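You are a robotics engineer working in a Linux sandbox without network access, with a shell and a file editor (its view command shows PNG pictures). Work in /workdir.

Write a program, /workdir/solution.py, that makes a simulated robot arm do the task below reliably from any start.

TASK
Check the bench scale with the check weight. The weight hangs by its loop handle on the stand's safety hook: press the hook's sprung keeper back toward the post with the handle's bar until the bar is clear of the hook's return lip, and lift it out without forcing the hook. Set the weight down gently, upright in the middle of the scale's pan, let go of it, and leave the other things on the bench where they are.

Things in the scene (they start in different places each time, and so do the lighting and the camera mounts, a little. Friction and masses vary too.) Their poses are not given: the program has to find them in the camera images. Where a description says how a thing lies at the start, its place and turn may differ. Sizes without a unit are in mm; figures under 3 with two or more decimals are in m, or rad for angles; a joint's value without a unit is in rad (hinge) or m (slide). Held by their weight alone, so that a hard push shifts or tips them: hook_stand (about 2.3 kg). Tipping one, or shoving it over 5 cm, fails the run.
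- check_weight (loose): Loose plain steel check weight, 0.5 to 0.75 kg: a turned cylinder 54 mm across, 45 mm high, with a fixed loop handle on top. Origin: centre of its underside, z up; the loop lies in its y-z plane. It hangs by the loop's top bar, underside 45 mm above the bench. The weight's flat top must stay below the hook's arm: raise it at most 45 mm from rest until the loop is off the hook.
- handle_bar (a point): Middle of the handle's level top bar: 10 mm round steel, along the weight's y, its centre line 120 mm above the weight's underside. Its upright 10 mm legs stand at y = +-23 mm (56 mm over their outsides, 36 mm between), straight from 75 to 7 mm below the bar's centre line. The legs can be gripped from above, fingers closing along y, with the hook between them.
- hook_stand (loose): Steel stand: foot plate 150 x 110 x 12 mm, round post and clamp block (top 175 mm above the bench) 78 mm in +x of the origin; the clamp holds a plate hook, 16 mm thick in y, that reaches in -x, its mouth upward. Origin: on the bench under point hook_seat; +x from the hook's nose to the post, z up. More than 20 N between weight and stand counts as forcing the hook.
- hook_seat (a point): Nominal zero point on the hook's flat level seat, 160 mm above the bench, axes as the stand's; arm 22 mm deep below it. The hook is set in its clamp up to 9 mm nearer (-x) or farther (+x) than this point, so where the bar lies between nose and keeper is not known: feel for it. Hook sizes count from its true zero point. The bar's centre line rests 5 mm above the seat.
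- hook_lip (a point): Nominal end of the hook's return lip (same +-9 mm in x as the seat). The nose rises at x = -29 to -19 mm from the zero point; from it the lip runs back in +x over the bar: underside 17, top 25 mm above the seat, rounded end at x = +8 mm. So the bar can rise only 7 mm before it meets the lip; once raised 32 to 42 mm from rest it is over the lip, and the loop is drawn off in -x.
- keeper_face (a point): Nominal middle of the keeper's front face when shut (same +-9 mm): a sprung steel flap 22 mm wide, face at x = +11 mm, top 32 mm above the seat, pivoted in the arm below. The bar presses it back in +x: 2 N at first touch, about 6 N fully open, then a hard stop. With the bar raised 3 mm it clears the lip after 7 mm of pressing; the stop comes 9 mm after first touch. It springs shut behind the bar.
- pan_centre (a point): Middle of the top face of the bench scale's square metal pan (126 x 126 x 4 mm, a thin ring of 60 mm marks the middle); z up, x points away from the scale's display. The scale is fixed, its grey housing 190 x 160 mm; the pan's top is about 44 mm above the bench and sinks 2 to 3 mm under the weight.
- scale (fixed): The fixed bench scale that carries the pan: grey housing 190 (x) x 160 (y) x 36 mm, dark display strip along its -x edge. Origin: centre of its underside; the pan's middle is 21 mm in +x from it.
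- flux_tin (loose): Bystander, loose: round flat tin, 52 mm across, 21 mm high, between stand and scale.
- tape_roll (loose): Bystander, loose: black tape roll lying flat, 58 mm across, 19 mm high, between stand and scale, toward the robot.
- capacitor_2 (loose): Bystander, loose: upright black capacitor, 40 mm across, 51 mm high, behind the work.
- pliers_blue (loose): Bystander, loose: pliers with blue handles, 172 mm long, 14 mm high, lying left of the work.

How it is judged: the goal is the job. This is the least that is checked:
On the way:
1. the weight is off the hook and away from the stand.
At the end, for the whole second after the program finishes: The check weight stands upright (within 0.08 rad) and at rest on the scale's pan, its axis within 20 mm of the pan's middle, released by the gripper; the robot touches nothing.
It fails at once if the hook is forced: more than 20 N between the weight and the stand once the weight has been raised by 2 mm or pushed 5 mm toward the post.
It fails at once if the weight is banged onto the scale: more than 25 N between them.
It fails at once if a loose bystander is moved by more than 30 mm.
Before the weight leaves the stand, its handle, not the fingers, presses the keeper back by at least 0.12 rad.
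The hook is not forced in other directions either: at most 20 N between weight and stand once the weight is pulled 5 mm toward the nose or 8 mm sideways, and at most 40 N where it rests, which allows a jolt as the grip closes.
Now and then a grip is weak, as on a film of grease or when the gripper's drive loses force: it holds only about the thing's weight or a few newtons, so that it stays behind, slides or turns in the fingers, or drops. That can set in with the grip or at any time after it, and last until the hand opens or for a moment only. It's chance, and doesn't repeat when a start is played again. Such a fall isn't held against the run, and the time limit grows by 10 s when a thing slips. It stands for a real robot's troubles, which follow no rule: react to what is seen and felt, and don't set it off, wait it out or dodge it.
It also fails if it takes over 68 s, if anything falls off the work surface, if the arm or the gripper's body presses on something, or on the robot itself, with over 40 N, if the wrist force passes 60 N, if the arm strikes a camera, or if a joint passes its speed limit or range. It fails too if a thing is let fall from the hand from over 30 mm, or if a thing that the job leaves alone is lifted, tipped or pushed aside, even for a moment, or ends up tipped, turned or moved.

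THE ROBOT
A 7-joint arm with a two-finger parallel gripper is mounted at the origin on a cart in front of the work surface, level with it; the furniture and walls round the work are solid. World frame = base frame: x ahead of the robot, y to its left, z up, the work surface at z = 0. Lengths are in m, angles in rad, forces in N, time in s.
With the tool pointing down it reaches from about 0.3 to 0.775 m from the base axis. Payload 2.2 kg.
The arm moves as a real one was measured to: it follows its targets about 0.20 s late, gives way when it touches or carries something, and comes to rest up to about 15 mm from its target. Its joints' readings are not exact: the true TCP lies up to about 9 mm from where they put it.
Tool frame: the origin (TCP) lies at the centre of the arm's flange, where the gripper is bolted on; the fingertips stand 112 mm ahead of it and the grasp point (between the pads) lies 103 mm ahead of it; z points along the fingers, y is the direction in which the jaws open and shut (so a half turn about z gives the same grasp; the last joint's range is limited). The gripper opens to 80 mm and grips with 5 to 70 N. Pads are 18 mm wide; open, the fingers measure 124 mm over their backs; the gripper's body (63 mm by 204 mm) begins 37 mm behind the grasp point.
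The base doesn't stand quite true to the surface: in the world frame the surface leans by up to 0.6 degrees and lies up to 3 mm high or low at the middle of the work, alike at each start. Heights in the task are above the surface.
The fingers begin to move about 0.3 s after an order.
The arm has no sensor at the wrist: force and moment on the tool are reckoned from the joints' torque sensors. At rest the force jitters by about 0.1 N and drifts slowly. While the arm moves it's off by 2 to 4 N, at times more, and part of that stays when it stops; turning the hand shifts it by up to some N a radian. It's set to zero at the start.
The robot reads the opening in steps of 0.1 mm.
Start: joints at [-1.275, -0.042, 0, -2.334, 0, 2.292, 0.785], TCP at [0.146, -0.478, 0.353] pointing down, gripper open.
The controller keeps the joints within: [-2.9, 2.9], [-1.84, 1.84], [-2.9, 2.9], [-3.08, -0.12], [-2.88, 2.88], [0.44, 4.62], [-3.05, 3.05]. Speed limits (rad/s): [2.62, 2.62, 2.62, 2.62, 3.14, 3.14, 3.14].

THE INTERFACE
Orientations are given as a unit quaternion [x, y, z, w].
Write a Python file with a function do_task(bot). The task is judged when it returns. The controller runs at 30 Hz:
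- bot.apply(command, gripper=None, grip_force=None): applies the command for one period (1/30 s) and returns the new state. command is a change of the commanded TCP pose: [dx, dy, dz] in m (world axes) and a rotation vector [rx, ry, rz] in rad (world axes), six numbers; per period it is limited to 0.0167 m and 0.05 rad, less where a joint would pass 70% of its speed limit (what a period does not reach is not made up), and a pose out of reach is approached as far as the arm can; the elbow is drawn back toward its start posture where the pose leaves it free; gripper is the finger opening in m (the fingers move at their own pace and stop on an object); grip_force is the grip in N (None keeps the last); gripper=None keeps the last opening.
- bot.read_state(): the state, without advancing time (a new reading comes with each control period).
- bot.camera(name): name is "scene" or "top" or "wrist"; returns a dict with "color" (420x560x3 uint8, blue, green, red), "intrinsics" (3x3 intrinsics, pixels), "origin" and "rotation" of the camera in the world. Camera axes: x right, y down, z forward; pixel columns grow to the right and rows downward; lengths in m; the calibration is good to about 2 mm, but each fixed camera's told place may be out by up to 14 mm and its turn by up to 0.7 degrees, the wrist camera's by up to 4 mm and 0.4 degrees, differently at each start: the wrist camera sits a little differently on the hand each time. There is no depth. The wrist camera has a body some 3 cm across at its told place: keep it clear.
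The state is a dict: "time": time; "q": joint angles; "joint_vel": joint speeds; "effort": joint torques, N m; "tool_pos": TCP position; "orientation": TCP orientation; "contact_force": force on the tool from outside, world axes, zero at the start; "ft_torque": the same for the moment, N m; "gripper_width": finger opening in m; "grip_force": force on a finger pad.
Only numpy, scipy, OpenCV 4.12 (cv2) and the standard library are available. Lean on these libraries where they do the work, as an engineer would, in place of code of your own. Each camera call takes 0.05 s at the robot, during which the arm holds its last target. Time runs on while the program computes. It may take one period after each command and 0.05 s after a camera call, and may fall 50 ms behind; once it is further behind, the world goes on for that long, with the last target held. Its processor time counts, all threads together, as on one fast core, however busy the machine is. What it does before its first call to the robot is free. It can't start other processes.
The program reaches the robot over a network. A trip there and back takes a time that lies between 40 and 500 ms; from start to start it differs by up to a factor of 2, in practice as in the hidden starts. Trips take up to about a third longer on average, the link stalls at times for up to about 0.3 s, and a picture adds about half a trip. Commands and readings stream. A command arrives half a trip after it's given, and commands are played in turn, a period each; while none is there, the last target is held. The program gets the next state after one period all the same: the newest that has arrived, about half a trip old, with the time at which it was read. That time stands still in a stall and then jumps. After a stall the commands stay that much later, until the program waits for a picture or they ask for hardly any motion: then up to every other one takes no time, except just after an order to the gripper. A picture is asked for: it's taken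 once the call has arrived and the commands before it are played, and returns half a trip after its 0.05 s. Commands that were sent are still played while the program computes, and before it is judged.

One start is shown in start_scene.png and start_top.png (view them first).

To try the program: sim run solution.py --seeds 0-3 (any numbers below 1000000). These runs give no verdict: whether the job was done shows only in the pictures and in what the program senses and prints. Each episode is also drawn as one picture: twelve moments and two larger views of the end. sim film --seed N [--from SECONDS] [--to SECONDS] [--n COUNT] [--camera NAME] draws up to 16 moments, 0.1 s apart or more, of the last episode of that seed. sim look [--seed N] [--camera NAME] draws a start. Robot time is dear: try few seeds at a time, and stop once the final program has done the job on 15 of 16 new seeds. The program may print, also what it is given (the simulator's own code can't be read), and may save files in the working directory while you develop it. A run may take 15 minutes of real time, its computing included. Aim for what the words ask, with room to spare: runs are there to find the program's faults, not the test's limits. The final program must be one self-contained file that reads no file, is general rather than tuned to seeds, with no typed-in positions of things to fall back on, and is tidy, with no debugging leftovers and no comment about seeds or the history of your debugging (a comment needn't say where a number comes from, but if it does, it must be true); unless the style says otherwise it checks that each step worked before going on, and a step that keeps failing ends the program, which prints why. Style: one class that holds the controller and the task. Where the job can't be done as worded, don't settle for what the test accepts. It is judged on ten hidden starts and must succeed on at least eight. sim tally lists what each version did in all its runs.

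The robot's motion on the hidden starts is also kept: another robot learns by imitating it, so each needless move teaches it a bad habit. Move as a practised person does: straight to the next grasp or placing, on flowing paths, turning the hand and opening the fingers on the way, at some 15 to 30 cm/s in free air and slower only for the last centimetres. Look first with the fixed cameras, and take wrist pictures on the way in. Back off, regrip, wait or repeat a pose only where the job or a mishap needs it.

View /workdir/start_scene.png

View /workdir/start_top.png

```bash
cd /workdir; ls -la; sim --help; sim run --help; sim look --help; sim film --help; nproc; python3 -V
```

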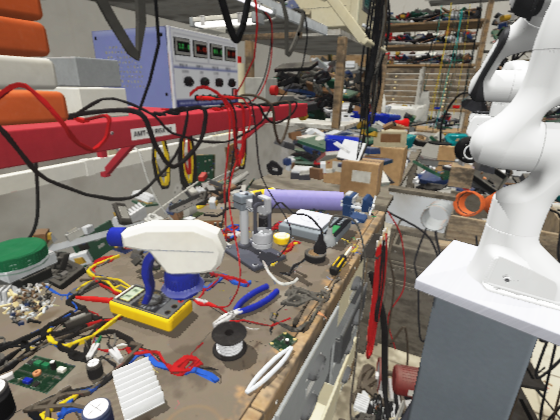

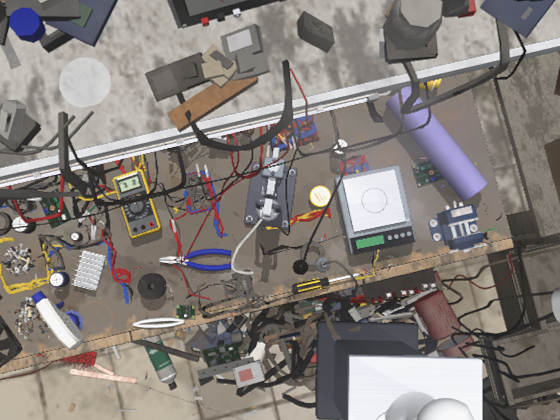

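```text
total 780
drwxr-xr-x  3 agent agent   4096 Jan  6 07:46 .
drwxr-xr-x 23 root  root    4096 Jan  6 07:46 ..
drwxr-xr-x  2 agent agent   4096 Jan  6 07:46 pics
-rw-r--r--  1 agent agent 388496 Jan  1  1970 start_scene.png
-rw-r--r--  1 agent agent 394977 Jan  1  1970 start_top.png
usage: sim [-h] {run,look,film,tally} ...

positional arguments:
  {run,look,film,tally}

options:
  -h, --help            show this help message and exit
usage: sim run [-h] [--seeds SEEDS] [--film] program

positional arguments:
  program

options:
  -h, --help     show this help message and exit
  --seeds SEEDS
  --film
usage: sim look [-h] [--seed SEED] [--camera CAMERA]

options:
  -h, --help       show this help message and exit
  --seed SEED
  --camera CAMERA
usage: sim film [-h] [--seed SEED] [--from START] [--to STOP] [--n N]
                [--camera CAMERA]

options:
  -h, --help       show this help message and exit
  --seed SEED
  --from START
  --to STOP
  --n N
  --camera CAMERA
4
Python 3.13.15
```

```bash
cd /workdir; for s in 0 1 2 3; do for c in top scene; do sim look --seed $s --camera $c; done; done; sim look --seed 0 --camera wrist; ls pics; sim tally
```

```text
picture: /workdir/pics/look_1.png
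picture: /workdir/pics/look_2.png
picture: /workdir/pics/look_3.png
picture: /workdir/pics/look_4.png
picture: /workdir/pics/look_5.png
picture: /workdir/pics/look_6.png
picture: /workdir/pics/look_7.png
picture: /workdir/pics/look_8.png
picture: /workdir/pics/look_9.png
look_1.png
look_2.png
look_3.png
look_4.png
look_5.png
look_6.png
look_7.png
look_8.png
look_9.png
no runs yet
```

```bash
cd /workdir; python3 -c "
import cv2,numpy as np
I=[cv2.imread(f'pics/look_{i}.png') for i in range(1,10)]
print([i.shape for i in I])
def m(l): return np.vstack([np.hstack(l[:2]),np.hstack(l[2:])])
cv2.imwrite('a.png',m([cv2.resize(i[100:330,170:470],None,fx=3,fy=3,interpolation=cv2.INTER_CUBIC) for i in I[0:8:2]]))
cv2.imwrite('b.png',m([cv2.resize(i[150:320,170:390],None,fx=4,fy=4,interpolation=cv2.INTER_CUBIC) for i in I[1:8:2]]))
"
```

View /workdir/a.png

View /workdir/b.png

View /workdir/pics/look_9.png

```text
[(420, 560, 3), (420, 560, 3), (420, 560, 3), (420, 560, 3), (420, 560, 3), (420, 560, 3), (420, 560, 3), (420, 560, 3), (420, 560, 3)]
```

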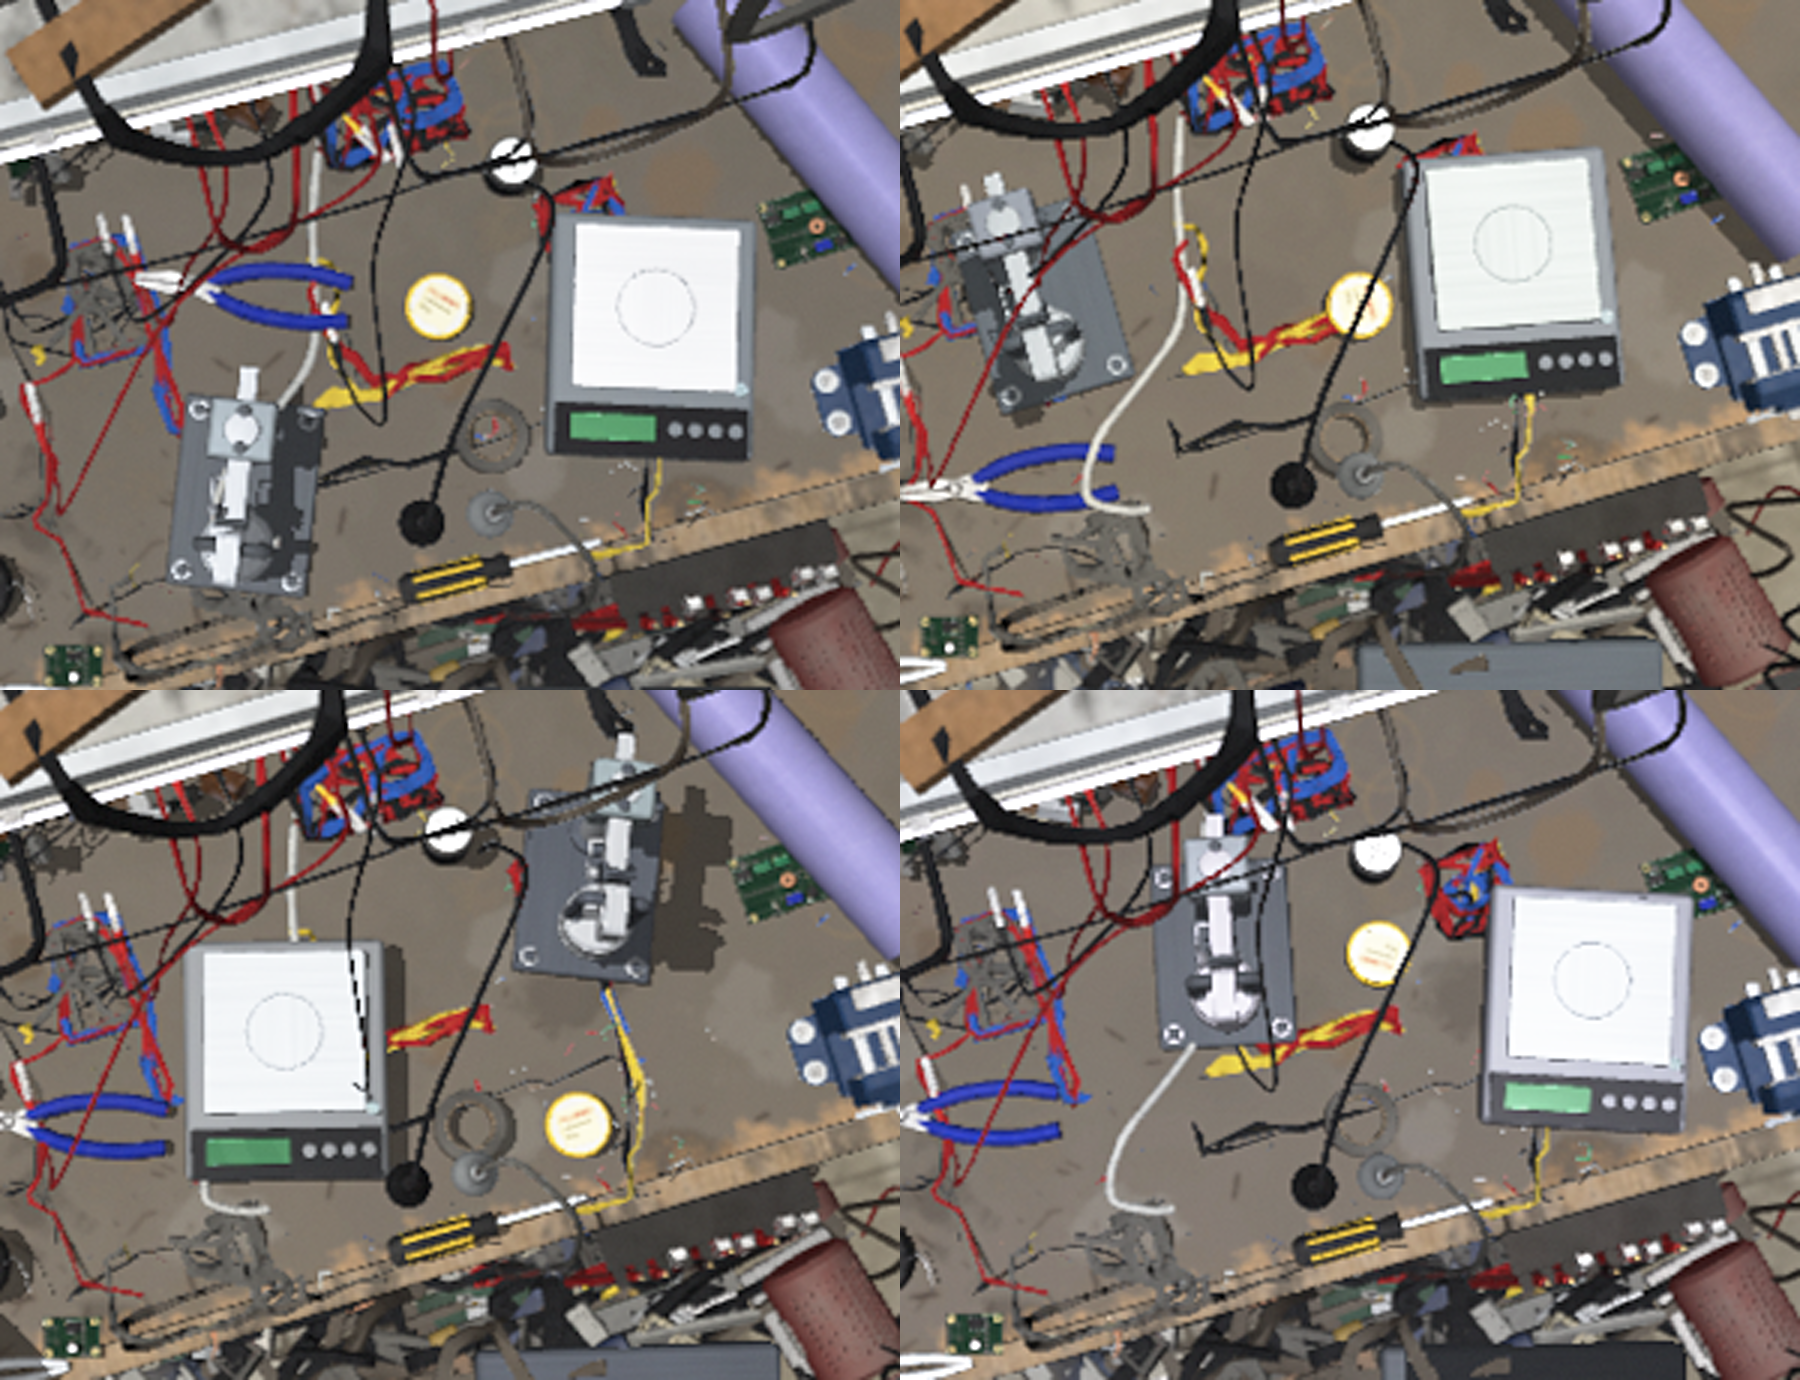

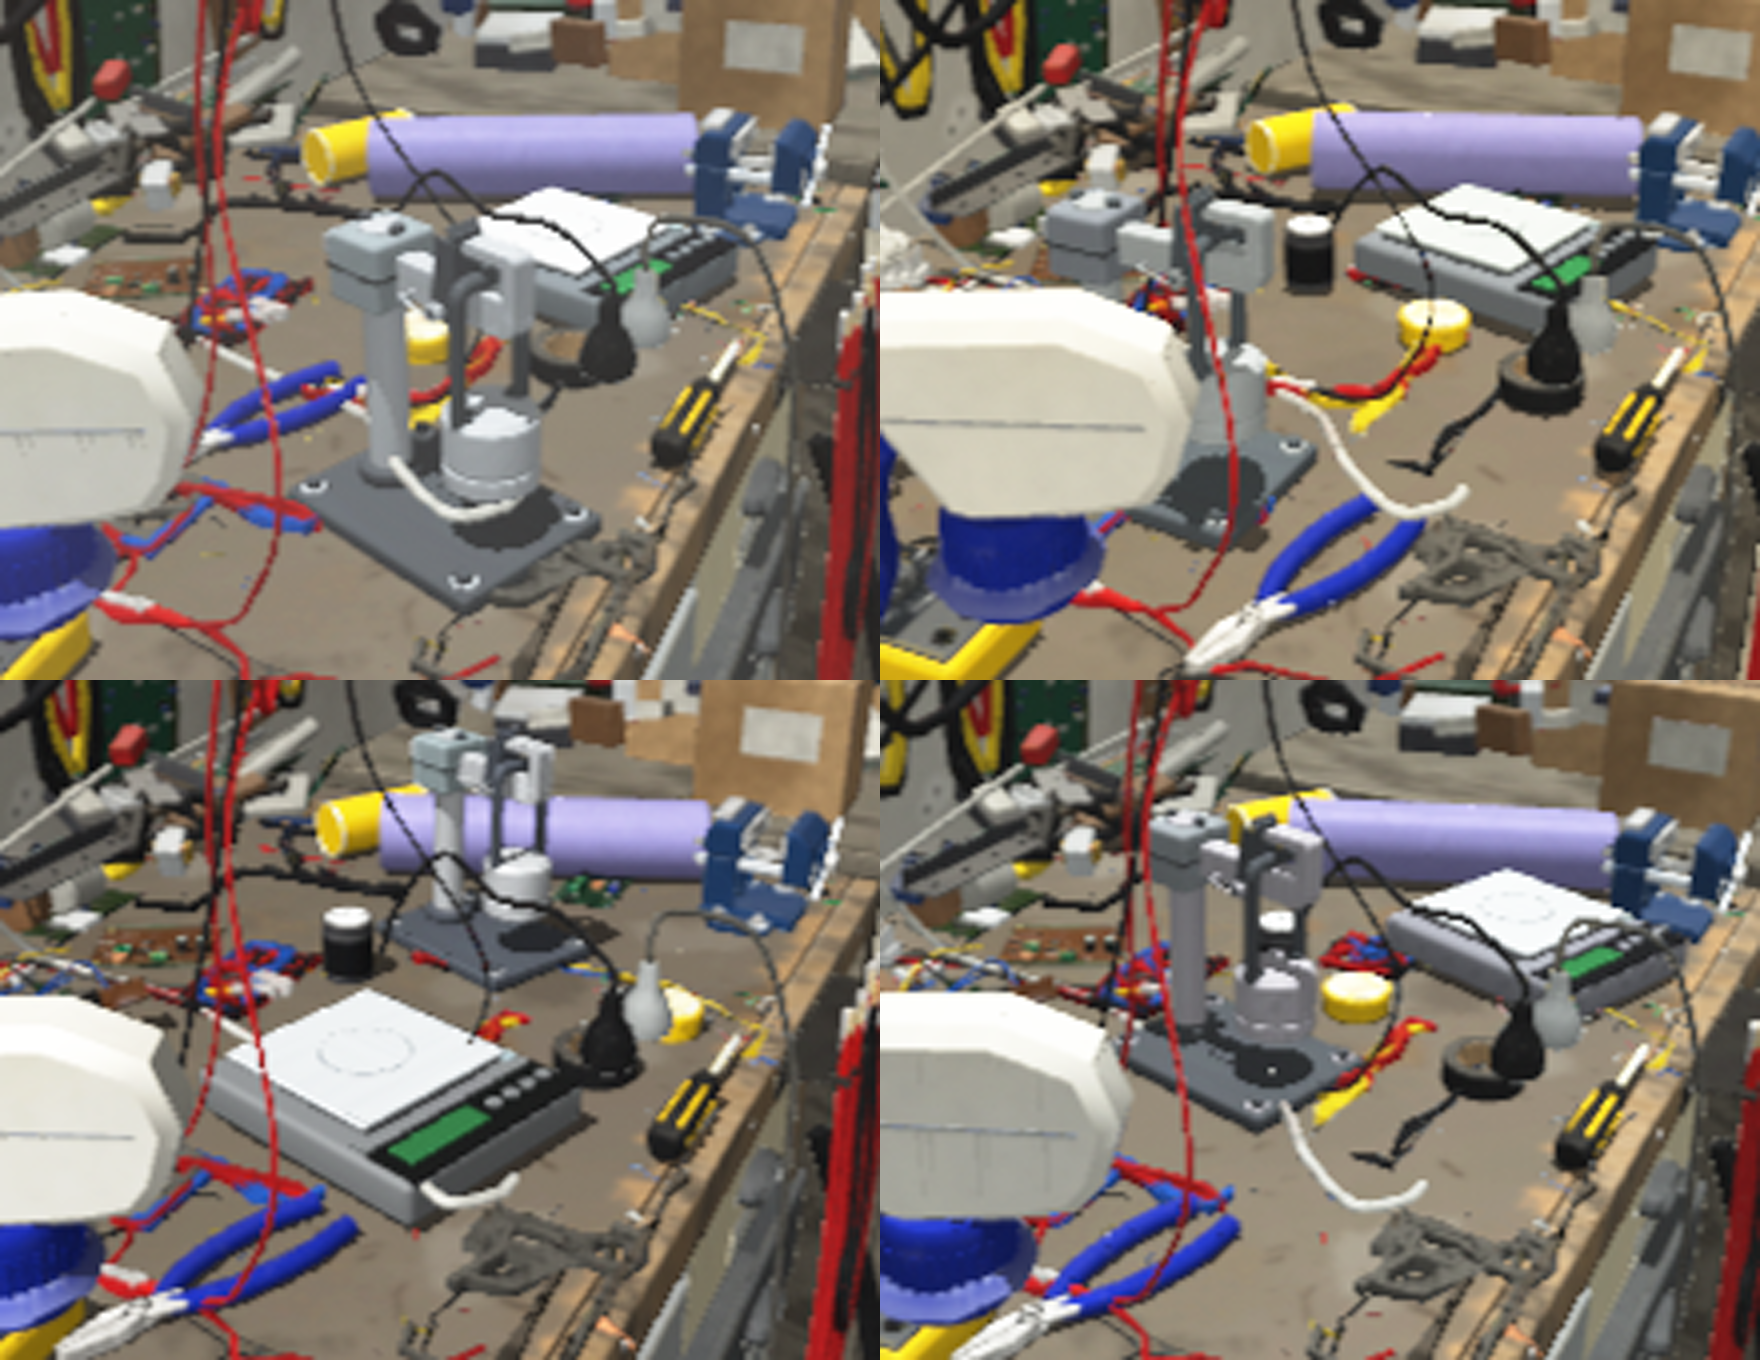

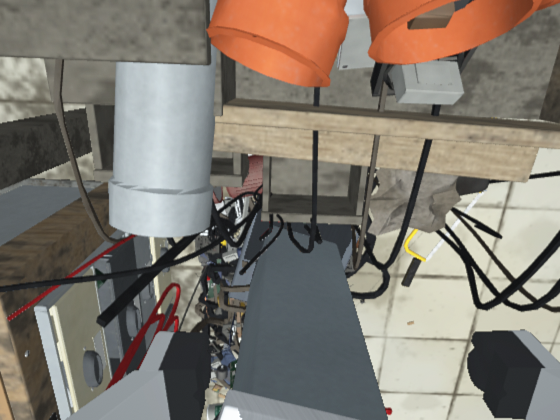

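```bash
cd /workdir; mkdir -p data; cat > cap.py <<'E'
import pickle,time,numpy as np,os
np.set_printoptions(precision=4,suppress=True)
def do_task(bot):
    d={'s':bot.read_state()}
    for c in('top','scene','wrist'):
        d[c]=bot.camera(c); print(c,bot.read_state()['time'],d[c]['intrinsics'].ravel(),d[c]['origin'],np.array(d[c]['rotation']).ravel())
    print(d['s'])
    pickle.dump(d,open(f'/workdir/data/cap_{time.time():.3f}_{d["top"]["origin"][0]:.5f}.pkl','wb'))
E
time sim run cap.py --seeds 0-3; ls data pics
```

```text
seed 0: ran (1.77 s)
  peaks (forces smoothed over 0.04 s; joint_speed as a share of its limit): {'wrist_N': 0.05, 'joint_speed': 0.0}
  printed:
    top 0.1083 [604.1423   0.     279.8566   0.     604.1423 215.2181   0.       0.
       1.    ] [0.3586 0.3551 1.4379] [-0.7052  0.7073 -0.036   0.0352]
    scene 0.2583 [331.9576   0.     278.983    0.     331.9576 208.7298   0.       0.
       1.    ] [-0.0554  0.8919  0.4493] [-0.2824  0.7848 -0.5128  0.2032]
    wrist 0.4333 [366.995    0.     283.5993   0.     366.995  211.8003   0.       0.
       1.    ] [ 0.1821 -0.5485  0.3343] [-0.1449  0.9728  0.1784 -0.0268]
    {'time': 0.0, 'q': array([-1.2751, -0.0426,  0.0003, -2.3339, -0.    ,  2.2924,  0.7854]), 'joint_vel': array([-0.0013, -0.    , -0.0009,  0.0007,  0.0009,  0.0023,  0.0003]), 'effort': array([ -0.1922, -26.6151,  -0.1832,  20.6251,   0.4669,   2.2479,
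            -0.0027]), 'tool_pos': array([ 0.1459, -0.4783,  0.354 ]), 'orientation': array([ 0.8036, -0.5951,  0.0005,  0.0003]), 'contact_force': array([0., 0., 0.]), 'ft_torque': array([-0.0015, -0.001 , -0.0023]), 'grip_force': 0.0, 'gripper_width': 0.080434}
seed 1: ran (1.77 s)
  peaks (forces smoothed over 0.04 s; joint_speed as a share of its limit): {'wrist_N': 0.05, 'joint_speed': 0.0}
  printed:
    top 0.1167 [604.1423   0.     279.8566   0.     604.1423 215.2181   0.       0.
       1.    ] [0.3486 0.3474 1.427 ] [-0.6998  0.7133 -0.0273  0.0271]
    scene 0.2833 [331.9576   0.     278.983    0.     331.9576 208.7298   0.       0.
       1.    ] [-0.0358  0.9127  0.4444] [-0.3062  0.7762 -0.51    0.2088]
    wrist 0.4417 [366.995    0.     283.5993   0.     366.995  211.8003   0.       0.
       1.    ] [ 0.1821 -0.5485  0.3343] [-0.1449  0.9728  0.1784 -0.0268]
    {'time': 0.0, 'q': array([-1.2751, -0.0426,  0.0003, -2.3339,  0.    ,  2.2924,  0.7854]), 'joint_vel': array([-0.0011,  0.0004,  0.0016,  0.0019,  0.0011,  0.0013,  0.0006]), 'effort': array([ -0.1858, -26.5681,  -0.1606,  20.6811,   0.5088,   2.266 ,
            -0.0035]), 'tool_pos': array([ 0.1459, -0.4783,  0.354 ]), 'orientation': array([ 0.8036, -0.5951,  0.0005,  0.0003]), 'contact_force': array([0., 0., 0.]), 'ft_torque': array([ 0.0023, -0.0052,  0.0016]), 'grip_force': 0.0, 'gripper_width': 0.080434}
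seed 2: ran (1.86 s)
  peaks (forces smoothed over 0.04 s; joint_speed as a share of its limit): {'wrist_N': 0.05, 'joint_speed': 0.0}
  printed:
    top 0.225 [604.1423   0.     279.8566   0.     604.1423 215.2181   0.       0.
       1.    ] [0.3417 0.3361 1.4648] [-0.6952  0.717  -0.0336  0.0382]
    scene 0.3667 [331.9576   0.     278.983    0.     331.9576 208.7298   0.       0.
       1.    ] [-0.0627  0.8981  0.4499] [-0.3023  0.7804 -0.5091  0.201 ]
    wrist 0.5333 [366.995    0.     283.5993   0.     366.995  211.8003   0.       0.
       1.    ] [ 0.1821 -0.5485  0.3343] [-0.1449  0.9728  0.1784 -0.0268]
    {'time': 0.0, 'q': array([-1.2751, -0.0426,  0.0003, -2.3339, -0.    ,  2.2924,  0.7854]), 'joint_vel': array([ 0.0008,  0.001 ,  0.001 , -0.0002,  0.0009,  0.0006,  0.0002]), 'effort': array([ -0.193 , -26.6112,  -0.2308,  20.6246,   0.4798,   2.2511,
            -0.0536]), 'tool_pos': array([ 0.1459, -0.4783,  0.354 ]), 'orientation': array([ 0.8036, -0.5951,  0.0005,  0.0003]), 'contact_force': array([0., 0., 0.]), 'ft_torque': array([ 0.0006,  0.003 , -0.0016]), 'grip_force': 0.0, 'gripper_width': 0.080434}
seed 3: ran (1.87 s)
  peaks (forces smoothed over 0.04 s; joint_speed as a share of its limit): {'wrist_N': 0.05, 'joint_speed': 0.0}
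  printed:
    top 0.15 [604.1423   0.     279.8566   0.     604.1423 215.2181   0.       0.
       1.    ] [0.356  0.3361 1.4581] [-0.7022  0.7108 -0.0302  0.0294]
    scene 0.3167 [331.9576   0.     278.983    0.     331.9576 208.7298   0.       0.
       1.    ] [-0.0505  0.9116  0.4548] [-0.3145  0.7707 -0.5172  0.1991]
    wrist 0.5333 [366.995    0.     283.5993   0.     366.995  211.8003   0.       0.
       1.    ] [ 0.1821 -0.5485  0.3343] [-0.1449  0.9728  0.1784 -0.0268]
    {'time': 0.0, 'q': array([-1.2751, -0.0426,  0.0003, -2.3339,  0.    ,  2.2924,  0.7854]), 'joint_vel': array([ 0.0001,  0.0012, -0.    ,  0.0001,  0.0003, -0.0005,  0.0001]), 'effort': array([ -0.1453, -26.5911,  -0.2063,  20.5817,   0.4785,   2.2784,
             0.0064]), 'tool_pos': array([ 0.1459, -0.4783,  0.354 ]), 'orientation': array([ 0.8036, -0.5951,  0.0005,  0.0003]), 'contact_force': array([0., 0., 0.]), 'ft_torque': array([-0.0015, -0.0021, -0.0032]), 'grip_force': 0.0, 'gripper_width': 0.080434}
4 run
data:
cap_1799221680.916_0.35864.pkl
cap_1799221680.933_0.35603.pkl
cap_1799221680.936_0.34857.pkl
cap_1799221680.987_0.34167.pkl

pics:
look_1.png
look_2.png
look_3.png
look_4.png
look_5.png
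look_6.png
look_7.png
look_8.png
look_9.png

real	0m5.443s
user	0m0.021s
sys	0m0.004s
```

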